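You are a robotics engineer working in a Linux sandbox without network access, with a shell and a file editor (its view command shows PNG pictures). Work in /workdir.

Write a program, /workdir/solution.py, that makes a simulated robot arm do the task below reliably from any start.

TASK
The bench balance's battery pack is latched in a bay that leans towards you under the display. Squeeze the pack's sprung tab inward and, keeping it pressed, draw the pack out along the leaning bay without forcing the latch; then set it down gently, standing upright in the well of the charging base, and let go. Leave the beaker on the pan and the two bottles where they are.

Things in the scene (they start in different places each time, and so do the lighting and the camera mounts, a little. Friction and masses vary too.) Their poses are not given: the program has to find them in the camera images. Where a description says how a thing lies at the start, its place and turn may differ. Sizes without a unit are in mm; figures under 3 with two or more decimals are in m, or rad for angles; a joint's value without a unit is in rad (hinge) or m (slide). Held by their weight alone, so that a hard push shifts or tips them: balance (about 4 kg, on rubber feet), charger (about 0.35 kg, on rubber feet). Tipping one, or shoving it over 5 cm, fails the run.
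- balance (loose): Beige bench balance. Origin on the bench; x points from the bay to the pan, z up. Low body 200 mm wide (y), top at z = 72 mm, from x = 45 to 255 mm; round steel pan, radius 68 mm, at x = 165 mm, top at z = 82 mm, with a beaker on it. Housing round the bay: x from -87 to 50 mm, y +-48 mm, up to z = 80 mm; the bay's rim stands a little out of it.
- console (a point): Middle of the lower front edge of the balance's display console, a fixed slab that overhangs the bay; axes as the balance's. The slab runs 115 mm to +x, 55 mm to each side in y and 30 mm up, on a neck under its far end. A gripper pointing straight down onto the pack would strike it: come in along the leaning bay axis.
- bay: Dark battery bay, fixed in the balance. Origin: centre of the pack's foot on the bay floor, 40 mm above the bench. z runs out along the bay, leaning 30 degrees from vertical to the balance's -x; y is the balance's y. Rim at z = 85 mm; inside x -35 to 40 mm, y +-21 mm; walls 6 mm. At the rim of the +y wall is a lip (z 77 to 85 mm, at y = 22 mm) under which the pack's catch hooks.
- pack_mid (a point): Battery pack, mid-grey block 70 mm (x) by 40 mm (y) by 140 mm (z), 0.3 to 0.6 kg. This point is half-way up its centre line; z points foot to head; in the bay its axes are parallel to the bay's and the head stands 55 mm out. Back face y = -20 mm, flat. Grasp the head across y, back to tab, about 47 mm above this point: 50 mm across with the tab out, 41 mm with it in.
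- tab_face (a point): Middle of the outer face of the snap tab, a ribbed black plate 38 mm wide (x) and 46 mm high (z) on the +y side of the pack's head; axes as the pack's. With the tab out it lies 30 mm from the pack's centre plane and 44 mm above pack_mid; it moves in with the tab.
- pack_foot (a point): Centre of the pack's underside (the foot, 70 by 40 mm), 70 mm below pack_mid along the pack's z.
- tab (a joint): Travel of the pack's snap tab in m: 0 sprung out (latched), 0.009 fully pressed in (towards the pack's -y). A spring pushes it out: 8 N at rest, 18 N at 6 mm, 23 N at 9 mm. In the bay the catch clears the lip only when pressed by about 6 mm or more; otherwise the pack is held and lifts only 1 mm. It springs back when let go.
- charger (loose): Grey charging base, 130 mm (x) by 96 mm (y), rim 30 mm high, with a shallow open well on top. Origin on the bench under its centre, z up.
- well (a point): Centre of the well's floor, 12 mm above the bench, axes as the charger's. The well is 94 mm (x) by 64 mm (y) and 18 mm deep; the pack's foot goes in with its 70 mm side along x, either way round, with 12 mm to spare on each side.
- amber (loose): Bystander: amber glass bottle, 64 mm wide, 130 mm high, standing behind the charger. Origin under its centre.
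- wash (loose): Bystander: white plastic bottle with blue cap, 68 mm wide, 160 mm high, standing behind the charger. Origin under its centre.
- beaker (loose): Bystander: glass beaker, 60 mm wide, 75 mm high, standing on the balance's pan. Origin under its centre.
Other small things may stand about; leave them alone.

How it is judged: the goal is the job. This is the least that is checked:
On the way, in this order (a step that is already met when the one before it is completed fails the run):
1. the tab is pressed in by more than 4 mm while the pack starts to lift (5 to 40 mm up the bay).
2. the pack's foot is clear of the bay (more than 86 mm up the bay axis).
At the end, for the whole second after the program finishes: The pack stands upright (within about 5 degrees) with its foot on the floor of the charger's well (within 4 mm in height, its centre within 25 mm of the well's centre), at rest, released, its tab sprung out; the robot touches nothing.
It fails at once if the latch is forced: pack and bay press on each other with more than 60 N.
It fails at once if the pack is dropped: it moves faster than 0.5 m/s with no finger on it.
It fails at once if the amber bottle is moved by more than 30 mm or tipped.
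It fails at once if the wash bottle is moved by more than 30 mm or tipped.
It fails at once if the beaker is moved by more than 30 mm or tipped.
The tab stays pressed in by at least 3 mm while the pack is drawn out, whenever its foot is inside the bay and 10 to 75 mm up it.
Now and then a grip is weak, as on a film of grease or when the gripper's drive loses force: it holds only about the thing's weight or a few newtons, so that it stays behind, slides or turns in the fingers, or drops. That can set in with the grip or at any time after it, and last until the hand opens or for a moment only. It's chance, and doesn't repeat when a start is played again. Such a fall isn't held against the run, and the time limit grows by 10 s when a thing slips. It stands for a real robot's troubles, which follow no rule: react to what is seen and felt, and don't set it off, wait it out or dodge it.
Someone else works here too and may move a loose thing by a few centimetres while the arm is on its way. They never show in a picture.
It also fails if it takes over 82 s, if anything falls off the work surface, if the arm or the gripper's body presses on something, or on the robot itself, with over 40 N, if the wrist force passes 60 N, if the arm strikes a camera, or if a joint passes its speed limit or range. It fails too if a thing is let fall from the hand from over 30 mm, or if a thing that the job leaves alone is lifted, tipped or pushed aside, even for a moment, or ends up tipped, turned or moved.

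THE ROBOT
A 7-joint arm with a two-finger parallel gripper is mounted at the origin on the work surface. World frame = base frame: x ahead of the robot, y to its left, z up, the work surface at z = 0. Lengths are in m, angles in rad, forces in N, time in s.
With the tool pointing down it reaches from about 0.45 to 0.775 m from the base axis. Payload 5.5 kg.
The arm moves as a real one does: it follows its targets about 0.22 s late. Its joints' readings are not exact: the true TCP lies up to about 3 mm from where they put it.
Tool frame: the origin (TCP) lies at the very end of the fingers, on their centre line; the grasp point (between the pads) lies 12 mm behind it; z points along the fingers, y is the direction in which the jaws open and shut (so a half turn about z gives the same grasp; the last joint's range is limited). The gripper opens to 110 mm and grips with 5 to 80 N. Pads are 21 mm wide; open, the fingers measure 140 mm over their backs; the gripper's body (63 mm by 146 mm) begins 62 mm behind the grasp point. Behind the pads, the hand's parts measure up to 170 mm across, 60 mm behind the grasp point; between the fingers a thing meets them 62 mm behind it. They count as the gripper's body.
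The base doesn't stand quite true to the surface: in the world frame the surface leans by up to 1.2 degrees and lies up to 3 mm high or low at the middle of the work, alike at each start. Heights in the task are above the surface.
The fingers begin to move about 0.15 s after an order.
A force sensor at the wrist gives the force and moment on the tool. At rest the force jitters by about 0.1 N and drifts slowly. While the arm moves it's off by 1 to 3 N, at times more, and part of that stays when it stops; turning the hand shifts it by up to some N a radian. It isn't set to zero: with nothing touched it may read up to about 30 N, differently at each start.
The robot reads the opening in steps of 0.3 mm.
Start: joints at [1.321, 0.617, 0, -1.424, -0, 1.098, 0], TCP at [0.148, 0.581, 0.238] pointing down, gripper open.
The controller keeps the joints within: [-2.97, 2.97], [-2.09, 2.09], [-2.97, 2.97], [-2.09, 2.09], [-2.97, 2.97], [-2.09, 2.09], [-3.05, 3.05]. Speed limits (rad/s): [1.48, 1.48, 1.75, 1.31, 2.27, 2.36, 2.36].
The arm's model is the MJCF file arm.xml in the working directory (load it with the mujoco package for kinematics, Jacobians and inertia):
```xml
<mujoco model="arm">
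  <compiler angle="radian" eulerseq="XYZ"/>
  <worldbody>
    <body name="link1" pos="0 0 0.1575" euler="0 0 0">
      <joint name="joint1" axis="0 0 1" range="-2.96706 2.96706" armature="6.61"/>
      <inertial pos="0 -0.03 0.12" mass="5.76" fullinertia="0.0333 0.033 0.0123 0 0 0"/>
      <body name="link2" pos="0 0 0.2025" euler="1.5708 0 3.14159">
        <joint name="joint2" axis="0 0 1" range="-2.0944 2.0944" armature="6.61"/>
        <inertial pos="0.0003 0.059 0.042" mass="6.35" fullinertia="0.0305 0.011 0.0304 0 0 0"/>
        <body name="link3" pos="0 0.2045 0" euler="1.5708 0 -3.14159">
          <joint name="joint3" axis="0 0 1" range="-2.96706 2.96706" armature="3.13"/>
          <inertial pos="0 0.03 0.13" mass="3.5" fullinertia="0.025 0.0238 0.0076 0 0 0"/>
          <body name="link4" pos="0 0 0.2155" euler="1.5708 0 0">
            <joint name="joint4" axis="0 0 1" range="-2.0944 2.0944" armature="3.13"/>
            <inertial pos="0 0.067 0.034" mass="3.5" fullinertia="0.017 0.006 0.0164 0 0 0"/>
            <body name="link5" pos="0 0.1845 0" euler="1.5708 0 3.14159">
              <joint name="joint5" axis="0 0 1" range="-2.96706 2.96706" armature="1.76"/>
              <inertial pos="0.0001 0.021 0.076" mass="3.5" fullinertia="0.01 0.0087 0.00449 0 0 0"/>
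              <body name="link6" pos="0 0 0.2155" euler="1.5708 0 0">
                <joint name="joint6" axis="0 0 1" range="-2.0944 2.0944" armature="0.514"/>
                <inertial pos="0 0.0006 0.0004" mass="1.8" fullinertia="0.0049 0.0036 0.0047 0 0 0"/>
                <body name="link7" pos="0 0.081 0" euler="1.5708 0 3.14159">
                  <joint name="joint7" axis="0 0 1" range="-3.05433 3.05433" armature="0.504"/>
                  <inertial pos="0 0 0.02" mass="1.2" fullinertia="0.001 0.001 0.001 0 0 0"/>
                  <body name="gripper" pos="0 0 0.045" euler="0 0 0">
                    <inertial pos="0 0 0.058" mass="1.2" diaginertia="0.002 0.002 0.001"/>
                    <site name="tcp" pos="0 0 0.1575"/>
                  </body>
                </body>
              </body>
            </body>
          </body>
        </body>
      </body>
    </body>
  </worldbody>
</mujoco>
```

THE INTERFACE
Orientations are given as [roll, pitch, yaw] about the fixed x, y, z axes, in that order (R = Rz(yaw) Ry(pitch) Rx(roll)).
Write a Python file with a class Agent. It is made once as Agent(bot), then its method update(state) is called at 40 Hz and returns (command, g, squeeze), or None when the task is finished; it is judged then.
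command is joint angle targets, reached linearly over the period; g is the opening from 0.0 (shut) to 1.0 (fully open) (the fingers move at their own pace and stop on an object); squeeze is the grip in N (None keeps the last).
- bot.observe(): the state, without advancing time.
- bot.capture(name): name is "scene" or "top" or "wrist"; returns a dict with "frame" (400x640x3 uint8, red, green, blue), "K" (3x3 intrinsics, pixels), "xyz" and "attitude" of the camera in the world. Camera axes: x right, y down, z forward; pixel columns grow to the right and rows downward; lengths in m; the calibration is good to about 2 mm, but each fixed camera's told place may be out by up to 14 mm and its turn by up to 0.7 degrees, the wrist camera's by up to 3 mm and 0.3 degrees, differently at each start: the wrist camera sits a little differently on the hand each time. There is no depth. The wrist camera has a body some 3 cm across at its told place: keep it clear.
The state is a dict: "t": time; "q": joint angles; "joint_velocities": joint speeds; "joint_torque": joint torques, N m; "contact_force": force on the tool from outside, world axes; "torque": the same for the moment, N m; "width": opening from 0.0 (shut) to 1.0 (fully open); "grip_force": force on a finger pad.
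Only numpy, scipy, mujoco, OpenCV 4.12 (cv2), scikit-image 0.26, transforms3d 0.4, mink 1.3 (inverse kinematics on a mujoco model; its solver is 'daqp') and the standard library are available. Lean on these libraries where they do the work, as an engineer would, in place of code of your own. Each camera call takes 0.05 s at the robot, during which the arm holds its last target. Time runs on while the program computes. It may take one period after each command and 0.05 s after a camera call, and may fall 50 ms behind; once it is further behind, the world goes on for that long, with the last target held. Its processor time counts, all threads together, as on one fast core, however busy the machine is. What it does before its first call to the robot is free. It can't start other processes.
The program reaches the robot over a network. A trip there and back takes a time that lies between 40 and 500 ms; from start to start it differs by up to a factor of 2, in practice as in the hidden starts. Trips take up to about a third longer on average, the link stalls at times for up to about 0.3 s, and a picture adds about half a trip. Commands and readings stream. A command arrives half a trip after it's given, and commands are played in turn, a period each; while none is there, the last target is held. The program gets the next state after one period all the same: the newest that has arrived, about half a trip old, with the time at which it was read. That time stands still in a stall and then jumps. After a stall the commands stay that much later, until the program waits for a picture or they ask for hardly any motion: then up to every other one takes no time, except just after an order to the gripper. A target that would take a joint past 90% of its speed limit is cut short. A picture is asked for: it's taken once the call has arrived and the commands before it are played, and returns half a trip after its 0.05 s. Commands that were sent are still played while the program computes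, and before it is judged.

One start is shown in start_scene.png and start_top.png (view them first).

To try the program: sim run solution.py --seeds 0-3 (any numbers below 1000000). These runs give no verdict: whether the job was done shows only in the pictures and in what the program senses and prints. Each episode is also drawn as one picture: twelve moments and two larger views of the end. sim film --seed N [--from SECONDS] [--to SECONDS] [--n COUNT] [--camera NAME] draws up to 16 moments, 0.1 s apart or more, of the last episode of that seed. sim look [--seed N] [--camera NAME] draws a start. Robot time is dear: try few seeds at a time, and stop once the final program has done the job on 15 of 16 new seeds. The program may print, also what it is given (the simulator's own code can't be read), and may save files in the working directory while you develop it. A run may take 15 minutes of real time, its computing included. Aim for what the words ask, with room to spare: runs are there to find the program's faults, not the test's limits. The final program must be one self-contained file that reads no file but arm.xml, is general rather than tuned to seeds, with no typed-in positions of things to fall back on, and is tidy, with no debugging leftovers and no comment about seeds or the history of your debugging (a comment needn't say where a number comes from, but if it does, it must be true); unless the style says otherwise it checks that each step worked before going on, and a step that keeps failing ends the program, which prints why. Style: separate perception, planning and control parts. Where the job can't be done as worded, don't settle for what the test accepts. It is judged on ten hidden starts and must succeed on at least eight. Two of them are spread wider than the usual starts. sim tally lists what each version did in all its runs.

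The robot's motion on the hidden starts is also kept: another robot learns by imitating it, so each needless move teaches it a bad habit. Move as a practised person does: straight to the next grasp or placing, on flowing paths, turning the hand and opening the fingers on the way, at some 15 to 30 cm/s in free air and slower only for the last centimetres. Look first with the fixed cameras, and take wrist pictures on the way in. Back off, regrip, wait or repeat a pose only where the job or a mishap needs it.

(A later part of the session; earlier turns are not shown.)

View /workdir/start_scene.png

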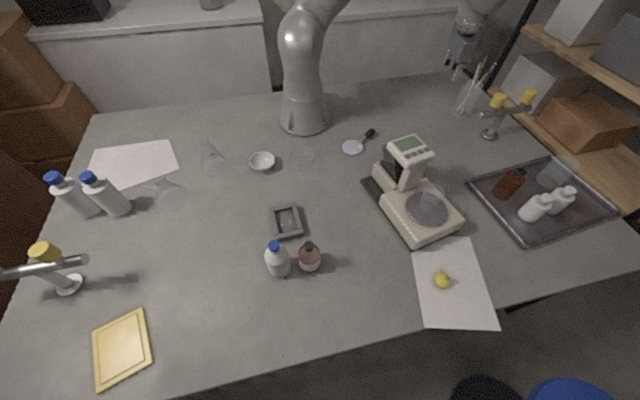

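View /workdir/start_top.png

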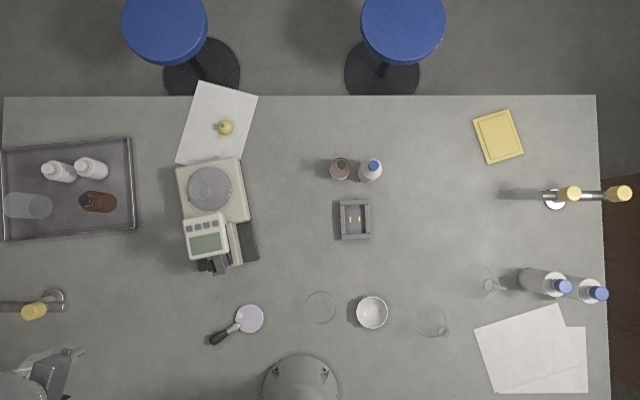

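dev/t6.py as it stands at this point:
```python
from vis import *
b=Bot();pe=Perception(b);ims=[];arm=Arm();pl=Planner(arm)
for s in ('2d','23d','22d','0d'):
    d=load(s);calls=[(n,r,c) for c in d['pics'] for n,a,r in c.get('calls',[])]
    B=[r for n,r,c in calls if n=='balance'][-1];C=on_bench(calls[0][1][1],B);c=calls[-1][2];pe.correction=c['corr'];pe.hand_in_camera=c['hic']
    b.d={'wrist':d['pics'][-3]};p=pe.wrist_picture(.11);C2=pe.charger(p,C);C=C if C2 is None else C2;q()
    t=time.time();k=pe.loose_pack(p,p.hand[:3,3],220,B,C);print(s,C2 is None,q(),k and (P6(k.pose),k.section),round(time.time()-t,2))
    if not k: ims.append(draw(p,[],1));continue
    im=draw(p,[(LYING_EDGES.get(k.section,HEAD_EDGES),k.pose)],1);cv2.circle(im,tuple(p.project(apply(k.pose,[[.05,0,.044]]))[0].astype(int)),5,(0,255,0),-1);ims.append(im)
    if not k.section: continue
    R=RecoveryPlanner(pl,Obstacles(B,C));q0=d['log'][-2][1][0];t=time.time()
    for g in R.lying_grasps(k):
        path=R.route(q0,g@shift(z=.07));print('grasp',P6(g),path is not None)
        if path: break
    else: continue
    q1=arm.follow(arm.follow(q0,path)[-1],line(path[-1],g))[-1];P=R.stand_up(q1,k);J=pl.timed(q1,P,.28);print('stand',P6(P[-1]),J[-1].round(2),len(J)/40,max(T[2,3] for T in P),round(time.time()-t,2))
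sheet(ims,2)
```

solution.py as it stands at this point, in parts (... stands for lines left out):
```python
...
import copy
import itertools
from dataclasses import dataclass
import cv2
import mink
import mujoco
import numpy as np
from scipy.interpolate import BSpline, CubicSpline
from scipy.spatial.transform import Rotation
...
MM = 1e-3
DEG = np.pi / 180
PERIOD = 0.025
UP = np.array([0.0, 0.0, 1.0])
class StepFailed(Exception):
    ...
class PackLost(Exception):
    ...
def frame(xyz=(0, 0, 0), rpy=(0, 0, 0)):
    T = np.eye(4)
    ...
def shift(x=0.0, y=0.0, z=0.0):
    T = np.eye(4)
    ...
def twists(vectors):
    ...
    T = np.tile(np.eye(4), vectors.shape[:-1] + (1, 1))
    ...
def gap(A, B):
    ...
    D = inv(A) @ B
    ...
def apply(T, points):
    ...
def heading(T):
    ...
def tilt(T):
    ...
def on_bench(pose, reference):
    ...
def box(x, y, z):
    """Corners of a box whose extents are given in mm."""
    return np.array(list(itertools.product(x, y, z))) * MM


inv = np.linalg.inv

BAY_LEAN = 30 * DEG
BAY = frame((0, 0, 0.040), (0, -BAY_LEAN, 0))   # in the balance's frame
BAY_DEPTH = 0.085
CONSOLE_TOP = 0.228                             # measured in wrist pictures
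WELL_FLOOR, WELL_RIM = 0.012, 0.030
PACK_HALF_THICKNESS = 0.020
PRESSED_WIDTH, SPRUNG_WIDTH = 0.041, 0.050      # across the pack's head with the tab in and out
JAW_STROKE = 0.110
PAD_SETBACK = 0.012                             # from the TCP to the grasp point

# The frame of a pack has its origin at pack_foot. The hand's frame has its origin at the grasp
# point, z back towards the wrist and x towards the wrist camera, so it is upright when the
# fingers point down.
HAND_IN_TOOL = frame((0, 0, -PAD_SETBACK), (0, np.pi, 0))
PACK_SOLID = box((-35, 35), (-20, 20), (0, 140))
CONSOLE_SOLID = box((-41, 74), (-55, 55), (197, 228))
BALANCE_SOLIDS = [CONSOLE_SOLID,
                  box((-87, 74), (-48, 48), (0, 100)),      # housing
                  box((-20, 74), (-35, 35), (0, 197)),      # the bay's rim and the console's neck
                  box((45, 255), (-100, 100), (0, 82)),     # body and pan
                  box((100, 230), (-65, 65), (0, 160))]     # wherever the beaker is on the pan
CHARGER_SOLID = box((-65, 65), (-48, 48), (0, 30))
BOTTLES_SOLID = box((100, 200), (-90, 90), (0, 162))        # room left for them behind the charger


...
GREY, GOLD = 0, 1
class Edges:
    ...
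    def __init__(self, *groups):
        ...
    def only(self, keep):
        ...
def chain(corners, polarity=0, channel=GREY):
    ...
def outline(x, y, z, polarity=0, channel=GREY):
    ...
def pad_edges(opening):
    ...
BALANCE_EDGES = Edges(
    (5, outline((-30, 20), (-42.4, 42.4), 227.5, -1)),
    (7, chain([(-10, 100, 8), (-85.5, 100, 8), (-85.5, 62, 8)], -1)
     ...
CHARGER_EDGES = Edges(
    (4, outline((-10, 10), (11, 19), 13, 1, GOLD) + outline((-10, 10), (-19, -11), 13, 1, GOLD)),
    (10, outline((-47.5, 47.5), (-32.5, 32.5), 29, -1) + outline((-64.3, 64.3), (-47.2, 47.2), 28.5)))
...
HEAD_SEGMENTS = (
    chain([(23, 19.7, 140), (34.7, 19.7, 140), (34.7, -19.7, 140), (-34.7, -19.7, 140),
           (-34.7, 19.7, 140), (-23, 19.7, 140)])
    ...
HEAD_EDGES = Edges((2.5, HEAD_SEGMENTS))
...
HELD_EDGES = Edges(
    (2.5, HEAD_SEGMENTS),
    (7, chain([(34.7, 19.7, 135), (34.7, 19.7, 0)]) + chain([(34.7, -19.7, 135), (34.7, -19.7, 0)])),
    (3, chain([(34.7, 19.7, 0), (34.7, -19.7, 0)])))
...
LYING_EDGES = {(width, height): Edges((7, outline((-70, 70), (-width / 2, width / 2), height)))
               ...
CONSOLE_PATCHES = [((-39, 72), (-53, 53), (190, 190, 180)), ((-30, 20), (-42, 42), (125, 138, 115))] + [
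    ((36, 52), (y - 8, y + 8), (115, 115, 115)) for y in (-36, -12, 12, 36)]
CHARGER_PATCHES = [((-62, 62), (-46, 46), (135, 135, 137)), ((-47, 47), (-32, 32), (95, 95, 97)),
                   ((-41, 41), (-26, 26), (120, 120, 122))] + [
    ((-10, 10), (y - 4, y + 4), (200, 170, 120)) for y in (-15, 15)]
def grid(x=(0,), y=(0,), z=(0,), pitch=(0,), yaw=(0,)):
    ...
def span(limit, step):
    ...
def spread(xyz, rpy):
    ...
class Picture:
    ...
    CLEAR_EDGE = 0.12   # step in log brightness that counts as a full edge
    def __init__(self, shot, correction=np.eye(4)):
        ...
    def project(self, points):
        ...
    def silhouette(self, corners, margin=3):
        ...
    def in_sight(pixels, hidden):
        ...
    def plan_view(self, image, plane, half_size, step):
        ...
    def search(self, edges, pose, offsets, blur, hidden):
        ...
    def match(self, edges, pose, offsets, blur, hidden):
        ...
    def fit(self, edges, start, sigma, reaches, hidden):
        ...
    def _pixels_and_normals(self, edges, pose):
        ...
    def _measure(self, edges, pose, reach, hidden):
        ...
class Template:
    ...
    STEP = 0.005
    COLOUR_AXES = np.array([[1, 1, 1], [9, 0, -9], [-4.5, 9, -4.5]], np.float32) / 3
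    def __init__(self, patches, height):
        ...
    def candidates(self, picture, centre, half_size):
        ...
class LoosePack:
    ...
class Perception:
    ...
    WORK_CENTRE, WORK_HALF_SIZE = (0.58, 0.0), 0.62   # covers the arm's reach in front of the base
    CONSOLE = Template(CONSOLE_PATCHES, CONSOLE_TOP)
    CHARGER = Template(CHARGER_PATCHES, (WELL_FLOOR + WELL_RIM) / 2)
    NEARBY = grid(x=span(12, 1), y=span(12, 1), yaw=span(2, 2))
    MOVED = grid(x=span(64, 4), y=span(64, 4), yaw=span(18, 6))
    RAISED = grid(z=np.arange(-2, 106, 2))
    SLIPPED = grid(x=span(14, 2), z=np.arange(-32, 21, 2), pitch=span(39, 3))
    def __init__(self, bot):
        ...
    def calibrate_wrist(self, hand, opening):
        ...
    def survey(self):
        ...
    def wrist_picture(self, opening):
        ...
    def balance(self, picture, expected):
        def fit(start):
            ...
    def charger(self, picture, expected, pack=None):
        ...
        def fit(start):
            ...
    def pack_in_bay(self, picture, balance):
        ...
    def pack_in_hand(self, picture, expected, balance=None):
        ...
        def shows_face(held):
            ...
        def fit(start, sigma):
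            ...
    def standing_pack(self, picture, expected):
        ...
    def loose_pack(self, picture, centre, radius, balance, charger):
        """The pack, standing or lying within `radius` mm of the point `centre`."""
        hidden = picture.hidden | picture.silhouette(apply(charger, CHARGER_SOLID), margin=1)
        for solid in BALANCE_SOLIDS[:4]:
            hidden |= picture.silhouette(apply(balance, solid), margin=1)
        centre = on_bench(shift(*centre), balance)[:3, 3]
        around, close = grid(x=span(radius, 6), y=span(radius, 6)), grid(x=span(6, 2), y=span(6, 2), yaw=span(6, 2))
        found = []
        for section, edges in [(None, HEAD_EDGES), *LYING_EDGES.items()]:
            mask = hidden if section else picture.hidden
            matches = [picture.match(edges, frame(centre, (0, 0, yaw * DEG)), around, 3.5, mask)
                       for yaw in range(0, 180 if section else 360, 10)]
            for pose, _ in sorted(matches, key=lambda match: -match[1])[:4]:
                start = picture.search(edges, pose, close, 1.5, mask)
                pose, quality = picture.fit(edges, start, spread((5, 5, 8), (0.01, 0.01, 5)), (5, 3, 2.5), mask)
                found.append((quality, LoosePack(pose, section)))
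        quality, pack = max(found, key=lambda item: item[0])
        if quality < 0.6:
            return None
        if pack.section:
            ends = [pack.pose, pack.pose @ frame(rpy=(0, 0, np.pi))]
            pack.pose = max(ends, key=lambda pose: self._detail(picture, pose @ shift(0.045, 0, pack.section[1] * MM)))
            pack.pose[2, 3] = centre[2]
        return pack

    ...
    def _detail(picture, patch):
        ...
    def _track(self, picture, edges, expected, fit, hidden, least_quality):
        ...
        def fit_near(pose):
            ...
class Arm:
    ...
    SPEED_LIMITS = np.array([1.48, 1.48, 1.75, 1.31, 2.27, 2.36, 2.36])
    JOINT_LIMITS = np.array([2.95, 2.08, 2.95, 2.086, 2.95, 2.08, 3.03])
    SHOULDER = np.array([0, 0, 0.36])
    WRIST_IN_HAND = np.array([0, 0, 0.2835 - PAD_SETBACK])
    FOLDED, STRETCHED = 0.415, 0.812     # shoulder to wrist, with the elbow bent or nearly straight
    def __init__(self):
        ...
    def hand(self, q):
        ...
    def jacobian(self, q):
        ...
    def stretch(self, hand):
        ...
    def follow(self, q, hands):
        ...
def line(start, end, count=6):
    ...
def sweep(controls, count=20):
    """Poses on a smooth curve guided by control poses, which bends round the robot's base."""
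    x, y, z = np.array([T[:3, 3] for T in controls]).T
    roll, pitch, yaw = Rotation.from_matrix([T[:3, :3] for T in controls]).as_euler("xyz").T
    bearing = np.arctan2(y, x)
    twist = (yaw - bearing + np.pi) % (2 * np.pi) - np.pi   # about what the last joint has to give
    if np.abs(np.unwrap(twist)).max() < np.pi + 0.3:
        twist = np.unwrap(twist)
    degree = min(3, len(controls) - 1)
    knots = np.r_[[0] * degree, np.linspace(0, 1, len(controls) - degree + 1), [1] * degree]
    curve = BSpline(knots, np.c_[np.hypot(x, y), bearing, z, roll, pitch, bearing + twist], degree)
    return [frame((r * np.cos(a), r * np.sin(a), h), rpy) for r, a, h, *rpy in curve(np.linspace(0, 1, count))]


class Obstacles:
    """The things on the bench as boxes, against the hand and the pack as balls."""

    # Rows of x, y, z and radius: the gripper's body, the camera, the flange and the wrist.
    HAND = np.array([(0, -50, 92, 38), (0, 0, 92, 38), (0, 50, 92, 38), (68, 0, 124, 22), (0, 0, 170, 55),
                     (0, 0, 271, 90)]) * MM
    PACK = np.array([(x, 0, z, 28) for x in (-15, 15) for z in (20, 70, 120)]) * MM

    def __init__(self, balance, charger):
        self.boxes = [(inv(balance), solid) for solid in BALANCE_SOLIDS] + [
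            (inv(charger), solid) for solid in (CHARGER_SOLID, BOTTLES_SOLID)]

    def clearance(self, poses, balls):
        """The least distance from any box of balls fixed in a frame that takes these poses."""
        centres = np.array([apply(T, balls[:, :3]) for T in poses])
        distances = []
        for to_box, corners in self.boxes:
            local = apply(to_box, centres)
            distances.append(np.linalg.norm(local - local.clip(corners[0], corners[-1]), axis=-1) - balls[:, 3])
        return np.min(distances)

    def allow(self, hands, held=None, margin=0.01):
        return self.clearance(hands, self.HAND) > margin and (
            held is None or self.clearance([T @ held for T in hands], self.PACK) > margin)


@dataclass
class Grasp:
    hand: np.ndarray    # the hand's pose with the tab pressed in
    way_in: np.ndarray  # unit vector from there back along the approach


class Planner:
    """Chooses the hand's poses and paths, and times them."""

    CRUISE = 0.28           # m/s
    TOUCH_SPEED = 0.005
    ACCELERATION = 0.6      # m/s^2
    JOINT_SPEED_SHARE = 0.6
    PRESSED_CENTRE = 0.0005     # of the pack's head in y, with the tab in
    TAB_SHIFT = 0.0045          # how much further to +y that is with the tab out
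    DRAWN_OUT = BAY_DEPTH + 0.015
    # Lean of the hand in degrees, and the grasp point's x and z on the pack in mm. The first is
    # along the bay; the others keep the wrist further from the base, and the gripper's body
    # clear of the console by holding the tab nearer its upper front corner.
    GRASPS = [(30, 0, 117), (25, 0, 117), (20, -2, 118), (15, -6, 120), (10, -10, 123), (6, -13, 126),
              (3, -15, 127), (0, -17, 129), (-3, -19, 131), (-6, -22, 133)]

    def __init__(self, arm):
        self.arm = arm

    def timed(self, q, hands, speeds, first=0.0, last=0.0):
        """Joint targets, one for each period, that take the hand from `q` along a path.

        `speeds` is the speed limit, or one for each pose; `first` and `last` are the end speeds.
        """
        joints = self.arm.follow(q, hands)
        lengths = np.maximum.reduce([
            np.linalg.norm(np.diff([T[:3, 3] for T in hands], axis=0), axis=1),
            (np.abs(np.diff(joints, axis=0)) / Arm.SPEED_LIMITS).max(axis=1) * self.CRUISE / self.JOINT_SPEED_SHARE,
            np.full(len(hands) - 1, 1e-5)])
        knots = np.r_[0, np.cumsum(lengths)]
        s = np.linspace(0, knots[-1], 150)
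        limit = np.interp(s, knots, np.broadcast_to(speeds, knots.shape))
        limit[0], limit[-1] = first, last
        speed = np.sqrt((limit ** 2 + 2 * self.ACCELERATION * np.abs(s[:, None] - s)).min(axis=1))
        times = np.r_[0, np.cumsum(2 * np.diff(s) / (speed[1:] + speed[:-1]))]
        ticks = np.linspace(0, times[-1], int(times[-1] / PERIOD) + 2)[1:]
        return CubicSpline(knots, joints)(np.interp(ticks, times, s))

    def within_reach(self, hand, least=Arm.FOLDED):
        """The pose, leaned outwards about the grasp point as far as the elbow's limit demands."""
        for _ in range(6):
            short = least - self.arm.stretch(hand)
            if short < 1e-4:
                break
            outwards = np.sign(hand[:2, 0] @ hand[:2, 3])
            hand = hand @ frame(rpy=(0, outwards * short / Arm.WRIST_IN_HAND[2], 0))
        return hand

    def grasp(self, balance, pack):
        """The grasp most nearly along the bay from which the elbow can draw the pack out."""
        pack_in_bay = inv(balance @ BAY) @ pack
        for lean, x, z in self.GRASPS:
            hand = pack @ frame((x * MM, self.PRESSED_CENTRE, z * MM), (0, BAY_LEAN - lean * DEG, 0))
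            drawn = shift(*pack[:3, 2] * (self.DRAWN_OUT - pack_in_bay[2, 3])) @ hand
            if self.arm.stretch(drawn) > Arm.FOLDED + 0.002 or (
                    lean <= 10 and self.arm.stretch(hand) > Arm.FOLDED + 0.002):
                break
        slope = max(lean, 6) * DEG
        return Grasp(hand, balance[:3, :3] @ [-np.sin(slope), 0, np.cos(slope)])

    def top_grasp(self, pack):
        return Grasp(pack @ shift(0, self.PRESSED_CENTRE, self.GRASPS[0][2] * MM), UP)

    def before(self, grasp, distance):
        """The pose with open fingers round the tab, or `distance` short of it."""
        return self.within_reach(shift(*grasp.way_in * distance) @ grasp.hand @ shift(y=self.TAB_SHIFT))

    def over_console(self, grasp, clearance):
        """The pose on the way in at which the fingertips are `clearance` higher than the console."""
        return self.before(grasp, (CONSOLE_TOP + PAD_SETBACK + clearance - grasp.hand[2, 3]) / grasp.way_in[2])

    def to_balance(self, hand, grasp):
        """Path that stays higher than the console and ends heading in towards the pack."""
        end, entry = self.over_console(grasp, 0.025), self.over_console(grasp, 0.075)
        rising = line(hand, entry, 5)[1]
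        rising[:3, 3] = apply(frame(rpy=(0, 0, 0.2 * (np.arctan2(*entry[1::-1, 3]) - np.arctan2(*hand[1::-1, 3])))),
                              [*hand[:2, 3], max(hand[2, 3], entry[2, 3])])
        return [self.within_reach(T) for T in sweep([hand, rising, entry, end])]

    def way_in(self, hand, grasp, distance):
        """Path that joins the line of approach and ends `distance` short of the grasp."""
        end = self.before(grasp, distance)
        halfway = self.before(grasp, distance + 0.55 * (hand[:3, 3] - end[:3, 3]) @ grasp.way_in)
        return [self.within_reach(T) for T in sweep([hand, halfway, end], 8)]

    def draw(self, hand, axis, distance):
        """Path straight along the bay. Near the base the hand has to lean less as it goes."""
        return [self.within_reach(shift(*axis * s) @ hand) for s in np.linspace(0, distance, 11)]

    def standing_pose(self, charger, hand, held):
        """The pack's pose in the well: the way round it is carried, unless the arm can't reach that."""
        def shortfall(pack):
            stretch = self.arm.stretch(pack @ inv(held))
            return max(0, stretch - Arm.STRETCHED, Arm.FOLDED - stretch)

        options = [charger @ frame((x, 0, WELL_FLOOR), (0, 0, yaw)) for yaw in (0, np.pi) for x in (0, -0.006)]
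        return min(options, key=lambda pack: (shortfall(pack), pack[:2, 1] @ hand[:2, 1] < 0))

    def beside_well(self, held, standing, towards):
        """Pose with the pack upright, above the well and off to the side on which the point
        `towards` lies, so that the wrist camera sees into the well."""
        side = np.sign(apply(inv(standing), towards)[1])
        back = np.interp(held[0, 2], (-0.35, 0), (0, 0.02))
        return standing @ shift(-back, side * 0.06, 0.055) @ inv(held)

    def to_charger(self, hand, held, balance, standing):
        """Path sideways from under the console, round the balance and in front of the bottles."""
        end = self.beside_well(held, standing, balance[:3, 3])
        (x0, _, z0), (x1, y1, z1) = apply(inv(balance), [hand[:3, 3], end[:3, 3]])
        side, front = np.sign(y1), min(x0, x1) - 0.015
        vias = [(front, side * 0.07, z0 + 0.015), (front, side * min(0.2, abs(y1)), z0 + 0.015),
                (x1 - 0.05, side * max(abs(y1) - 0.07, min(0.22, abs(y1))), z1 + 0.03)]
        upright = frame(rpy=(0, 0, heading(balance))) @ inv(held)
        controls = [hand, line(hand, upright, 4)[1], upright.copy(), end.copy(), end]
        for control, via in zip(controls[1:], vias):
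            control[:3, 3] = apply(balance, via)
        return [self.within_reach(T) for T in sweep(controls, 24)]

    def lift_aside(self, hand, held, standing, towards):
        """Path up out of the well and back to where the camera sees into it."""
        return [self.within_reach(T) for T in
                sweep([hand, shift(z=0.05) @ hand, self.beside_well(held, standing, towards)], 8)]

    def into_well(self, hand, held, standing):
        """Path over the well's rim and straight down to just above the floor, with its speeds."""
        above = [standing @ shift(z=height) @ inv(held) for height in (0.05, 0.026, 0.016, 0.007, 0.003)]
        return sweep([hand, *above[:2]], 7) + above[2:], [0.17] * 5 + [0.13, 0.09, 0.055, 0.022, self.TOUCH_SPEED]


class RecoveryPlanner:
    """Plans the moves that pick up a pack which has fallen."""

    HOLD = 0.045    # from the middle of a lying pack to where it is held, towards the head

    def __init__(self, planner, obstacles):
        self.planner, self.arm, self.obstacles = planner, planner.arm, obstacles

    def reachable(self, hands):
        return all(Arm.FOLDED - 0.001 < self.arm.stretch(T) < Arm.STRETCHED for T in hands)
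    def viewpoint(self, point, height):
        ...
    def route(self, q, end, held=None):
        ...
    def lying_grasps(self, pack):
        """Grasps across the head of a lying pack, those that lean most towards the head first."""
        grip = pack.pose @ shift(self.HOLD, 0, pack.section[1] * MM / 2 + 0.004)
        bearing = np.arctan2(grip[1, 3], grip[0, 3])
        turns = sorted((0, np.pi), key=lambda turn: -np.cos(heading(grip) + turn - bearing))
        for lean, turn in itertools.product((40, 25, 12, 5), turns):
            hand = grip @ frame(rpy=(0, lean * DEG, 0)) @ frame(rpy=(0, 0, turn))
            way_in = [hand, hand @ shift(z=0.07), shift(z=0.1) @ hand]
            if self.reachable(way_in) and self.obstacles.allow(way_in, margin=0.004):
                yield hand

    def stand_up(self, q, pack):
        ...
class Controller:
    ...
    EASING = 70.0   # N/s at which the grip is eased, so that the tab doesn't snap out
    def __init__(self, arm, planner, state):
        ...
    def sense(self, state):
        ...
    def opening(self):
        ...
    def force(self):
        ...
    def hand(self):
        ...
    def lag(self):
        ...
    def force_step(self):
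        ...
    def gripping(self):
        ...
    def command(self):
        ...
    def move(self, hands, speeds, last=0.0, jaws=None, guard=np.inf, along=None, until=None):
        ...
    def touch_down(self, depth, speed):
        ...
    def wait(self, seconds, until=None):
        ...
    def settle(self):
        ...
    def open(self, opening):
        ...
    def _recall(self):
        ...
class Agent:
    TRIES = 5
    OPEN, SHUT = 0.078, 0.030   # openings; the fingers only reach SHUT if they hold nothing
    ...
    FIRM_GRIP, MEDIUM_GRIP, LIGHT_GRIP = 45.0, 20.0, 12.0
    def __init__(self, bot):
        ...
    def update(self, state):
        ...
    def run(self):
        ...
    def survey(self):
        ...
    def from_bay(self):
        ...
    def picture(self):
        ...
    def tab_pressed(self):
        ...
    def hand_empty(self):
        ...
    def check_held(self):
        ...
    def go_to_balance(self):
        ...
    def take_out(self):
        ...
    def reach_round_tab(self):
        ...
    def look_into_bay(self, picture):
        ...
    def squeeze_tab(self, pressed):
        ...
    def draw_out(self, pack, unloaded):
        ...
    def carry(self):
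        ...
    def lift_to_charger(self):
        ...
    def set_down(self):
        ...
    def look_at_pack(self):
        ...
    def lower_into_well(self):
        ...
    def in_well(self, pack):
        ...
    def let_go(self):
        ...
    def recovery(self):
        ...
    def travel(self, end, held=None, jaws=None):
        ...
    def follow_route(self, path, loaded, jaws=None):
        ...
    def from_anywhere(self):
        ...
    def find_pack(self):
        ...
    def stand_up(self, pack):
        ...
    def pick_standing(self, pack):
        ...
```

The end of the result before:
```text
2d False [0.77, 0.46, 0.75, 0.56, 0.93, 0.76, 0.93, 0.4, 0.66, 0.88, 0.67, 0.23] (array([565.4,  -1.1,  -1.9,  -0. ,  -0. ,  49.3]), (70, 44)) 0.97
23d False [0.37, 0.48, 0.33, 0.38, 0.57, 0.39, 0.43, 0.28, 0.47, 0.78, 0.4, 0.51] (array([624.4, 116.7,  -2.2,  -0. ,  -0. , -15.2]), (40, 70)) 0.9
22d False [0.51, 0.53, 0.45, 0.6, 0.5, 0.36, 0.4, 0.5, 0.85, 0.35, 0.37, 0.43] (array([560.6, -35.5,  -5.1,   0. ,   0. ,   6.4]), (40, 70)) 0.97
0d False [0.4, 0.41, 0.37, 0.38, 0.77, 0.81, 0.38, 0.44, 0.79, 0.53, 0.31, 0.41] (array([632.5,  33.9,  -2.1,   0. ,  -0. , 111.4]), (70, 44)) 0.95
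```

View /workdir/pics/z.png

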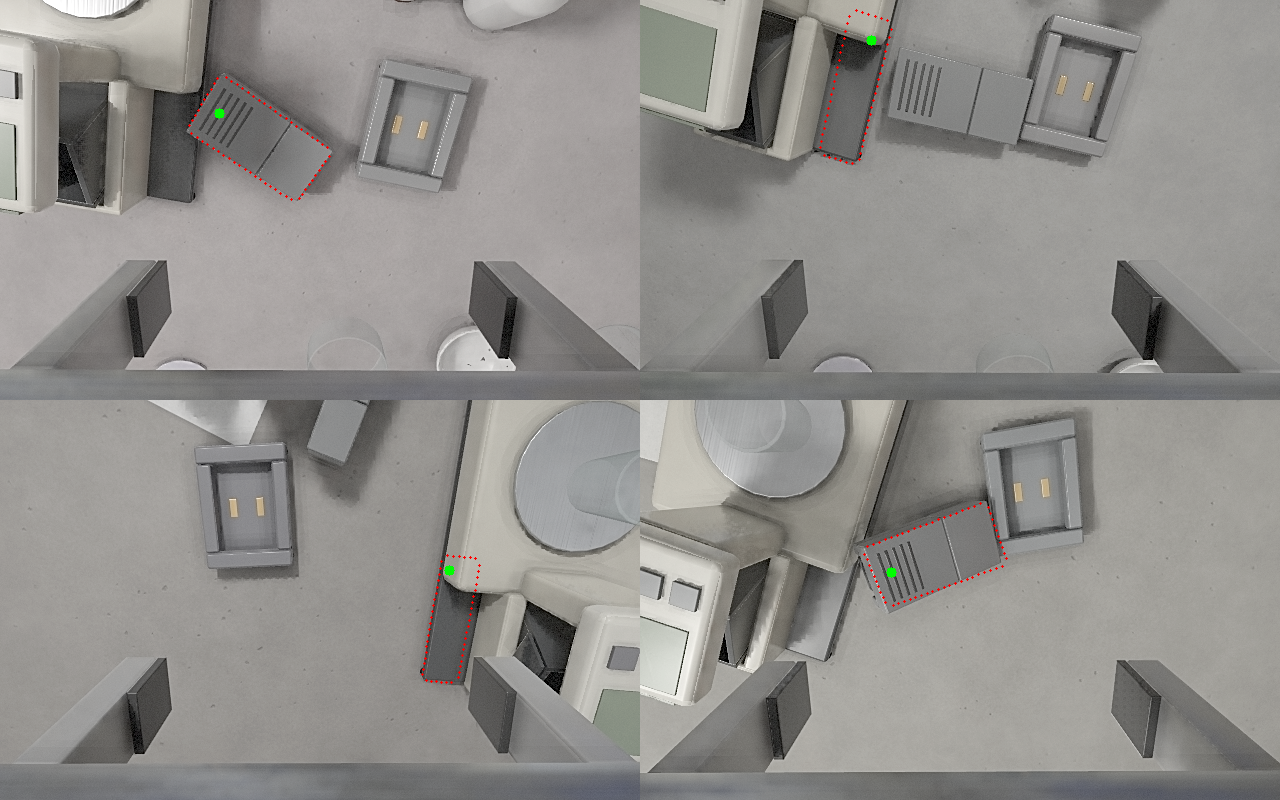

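```bash
cd /workdir; python - <<'E'
s=open('dev/p0.py').read()
s=s.replace('''BALANCE_SOLIDS = [CONSOLE_SOLID,
''','''BALANCE_SOLIDS = [CONSOLE_SOLID,
                  box((-86, 255), (-100, 100), (0, 9)),     # base plate
''').replace('''box((45, 255), (-100, 100), (0, 82)),     # body and pan
                  box((100, 230), (-65, 65), (0, 160))]     # wherever the beaker is on the pan''','''box((45, 255), (-100, 100), (0, 72)),     # body
                  box((97, 233), (-68, 68), (0, 160))]      # pan, and the beaker wherever it is on it''')
open('dev/p0.py','w').write(s)
s=open('dev/p1.py').read()
s=s.replace("in BALANCE_SOLIDS[:4]:\n            hidden |= picture.silhouette(apply(balance, solid), margin=1)","in BALANCE_SOLIDS:\n            hidden |= picture.silhouette(apply(balance, solid), margin=3)")
s=s.replace("spread((5, 5, 8), (0.01, 0.01, 5))","spread((5, 5, 8), (0.01, 0.01, 5))")
open('dev/p1.py','w').write(s)
s=open('dev/p2.py').read()
s=s.replace("    HOLD = 0.045    # from the middle of a lying pack to where it is held, towards the head\n","""    # Lean of the hand towards the head of a lying pack in degrees, and how far from its middle it
    # is held in mm. The more of both, the higher the wrist is when the pack has been stood up.
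    HOLDS = [(40, 45), (25, 45), (12, 45), (12, 30), (5, 45), (5, 30), (5, 15)]
""")
a=s.index("        grip = pack.pose @ shift(self.HOLD");b=s.index("            way_in = [hand")
s=s[:a]+'''        bearing = np.arctan2(pack.pose[1, 3], pack.pose[0, 3])
        turns = sorted((0, np.pi), key=lambda turn: -np.cos(heading(pack.pose) + turn - bearing))
        for (lean, hold), turn in itertools.product(self.HOLDS, turns):
            hand = (pack.pose @ frame((hold * MM, 0, (pack.section[1] / 2 + 6) * MM), (0, lean * DEG, 0))
                    @ frame(rpy=(0, 0, turn)))
'''+s[b:]
open('dev/p2.py','w').write(s)
s=open('dev/t6.py').read().replace("    for g in R.lying","""    for lean,hold in R.HOLDS: print(lean,hold,[[round(R.obstacles.clearance([k.pose@frame((hold*MM,0,.028),(0,lean*DEG,0))@frame(rpy=(0,0,tu))],b_[None])*1e3) for b_ in Obstacles.HAND] for tu in(0,np.pi)])
    for g in R.lying""");open('dev/t6.py','w').write(s)
E
cat dev/p[0-3].py > solution.py; python dev/t6.py
```

View /workdir/pics/z.png

```text
2d False [0.77, 0.46, 0.75, 0.56, 0.91, 0.74, 0.71, 0.44, 0.34, 0.39, 0.38, 0.53] (array([565.3,  -1. ,  -1.9,  -0. ,  -0. ,  49.2]), (70, 44)) 0.71
40 45 [[-11, -10, -26, -15, -54, -62], [-26, -10, -11, 40, -54, -62]]
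25 45 [[7, 3, -5, -22, -35, -42], [-5, 3, 7, 70, -35, -42]]
12 45 [[22, 13, 14, -6, -7, -17], [14, 13, 22, 100, -7, -17]]
12 30 [[31, 21, 27, 7, 7, -10], [27, 21, 31, 110, 7, -10]]
5 45 [[30, 20, 24, 6, 12, 3], [24, 20, 30, 107, 12, 3]]
5 30 [[40, 29, 37, 20, 26, 12], [37, 29, 40, 119, 26, 12]]
5 15 [[51, 40, 50, 33, 39, 23], [50, 40, 51, 125, 39, 23]]
grasp [ 584.9   21.7   26.1    0.    -5.  -130.8] True
stand [ 439.1   -4.7  113.5   -0.    82.  -100.8] [-0.57  1.13 -0.05 -1.78  1.16  1.56  0.2 ] 3.575 0.3400000000000001 0.08
23d False [0.37, 0.48, 0.33, 0.38, 0.61, 0.41, 0.96, 0.65, 0.47, 0.53, 0.56, 0.35] (array([620.5,  14.8,  -2.2,   0. ,  -0. ,  79.5]), (70, 44)) 0.73
40 45 [[-11, 3, 7, -22, -50, -80], [7, 3, -11, 50, -50, -80]]
25 45 [[2, 15, 29, -22, -29, -43], [29, 15, 2, 84, -29, -43]]
12 45 [[14, 25, 49, -1, 4, -13], [49, 25, 14, 108, 4, -13]]
12 30 [[23, 32, 64, 14, 19, -5], [64, 32, 23, 115, 19, -5]]
5 45 [[22, 31, 60, 13, 24, 10], [60, 31, 22, 115, 24, 10]]
5 30 [[31, 40, 72, 28, 39, 21], [72, 40, 31, 113, 39, 21]]
5 15 [[43, 51, 79, 43, 54, 33], [79, 51, 43, 108, 54, 33]]
grasp [ 628.7   59.    25.8   -0.    -5.  -100.5] True
stand [ 587.4   47.   128.2   -0.    82.  -130.5] [-0.51  1.09  0.17 -1.88  1.8   1.24  0.14] 2.975 0.27 0.05
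22d False [0.51, 0.53, 0.45, 0.6, 0.5, 0.36, 0.4, 0.5, 0.35, 0.38, 0.37, 0.43] None 0.95
0d False [0.4, 0.41, 0.37, 0.38, 0.77, 0.81, 0.32, 0.44, 0.42, 0.37, 0.38, 0.55] (array([632.5,  33.9,  -2.1,   0. ,  -0. , 111.4]), (70, 44)) 1.06
40 45 [[-15, -3, 37, -21, -24, -76], [37, -3, -15, 57, -24, -76]]
25 45 [[-9, 8, 42, -2, -13, -42], [42, 8, -9, 71, -13, -42]]
12 45 [[-3, 20, 50, 22, 13, -5], [50, 20, -3, 91, 13, -5]]
12 30 [[7, 28, 56, 33, 24, 2], [56, 28, 7, 102, 24, 2]]
5 45 [[5, 27, 55, 33, 28, 15], [55, 27, 5, 103, 28, 15]]
5 30 [[15, 35, 63, 44, 40, 24], [63, 35, 15, 111, 40, 24]]
5 15 [[21, 44, 72, 54, 49, 33], [72, 44, 21, 108, 49, 33]]
grasp [616.1  75.8  25.9  -0.   -5.  -68.6] True
stand [541.5  46.3 128.3  -0.   82.  -68.6] [-0.38  1.32  0.14 -1.1   0.84  1.83  0.62] 2.6 0.27 0.08
```

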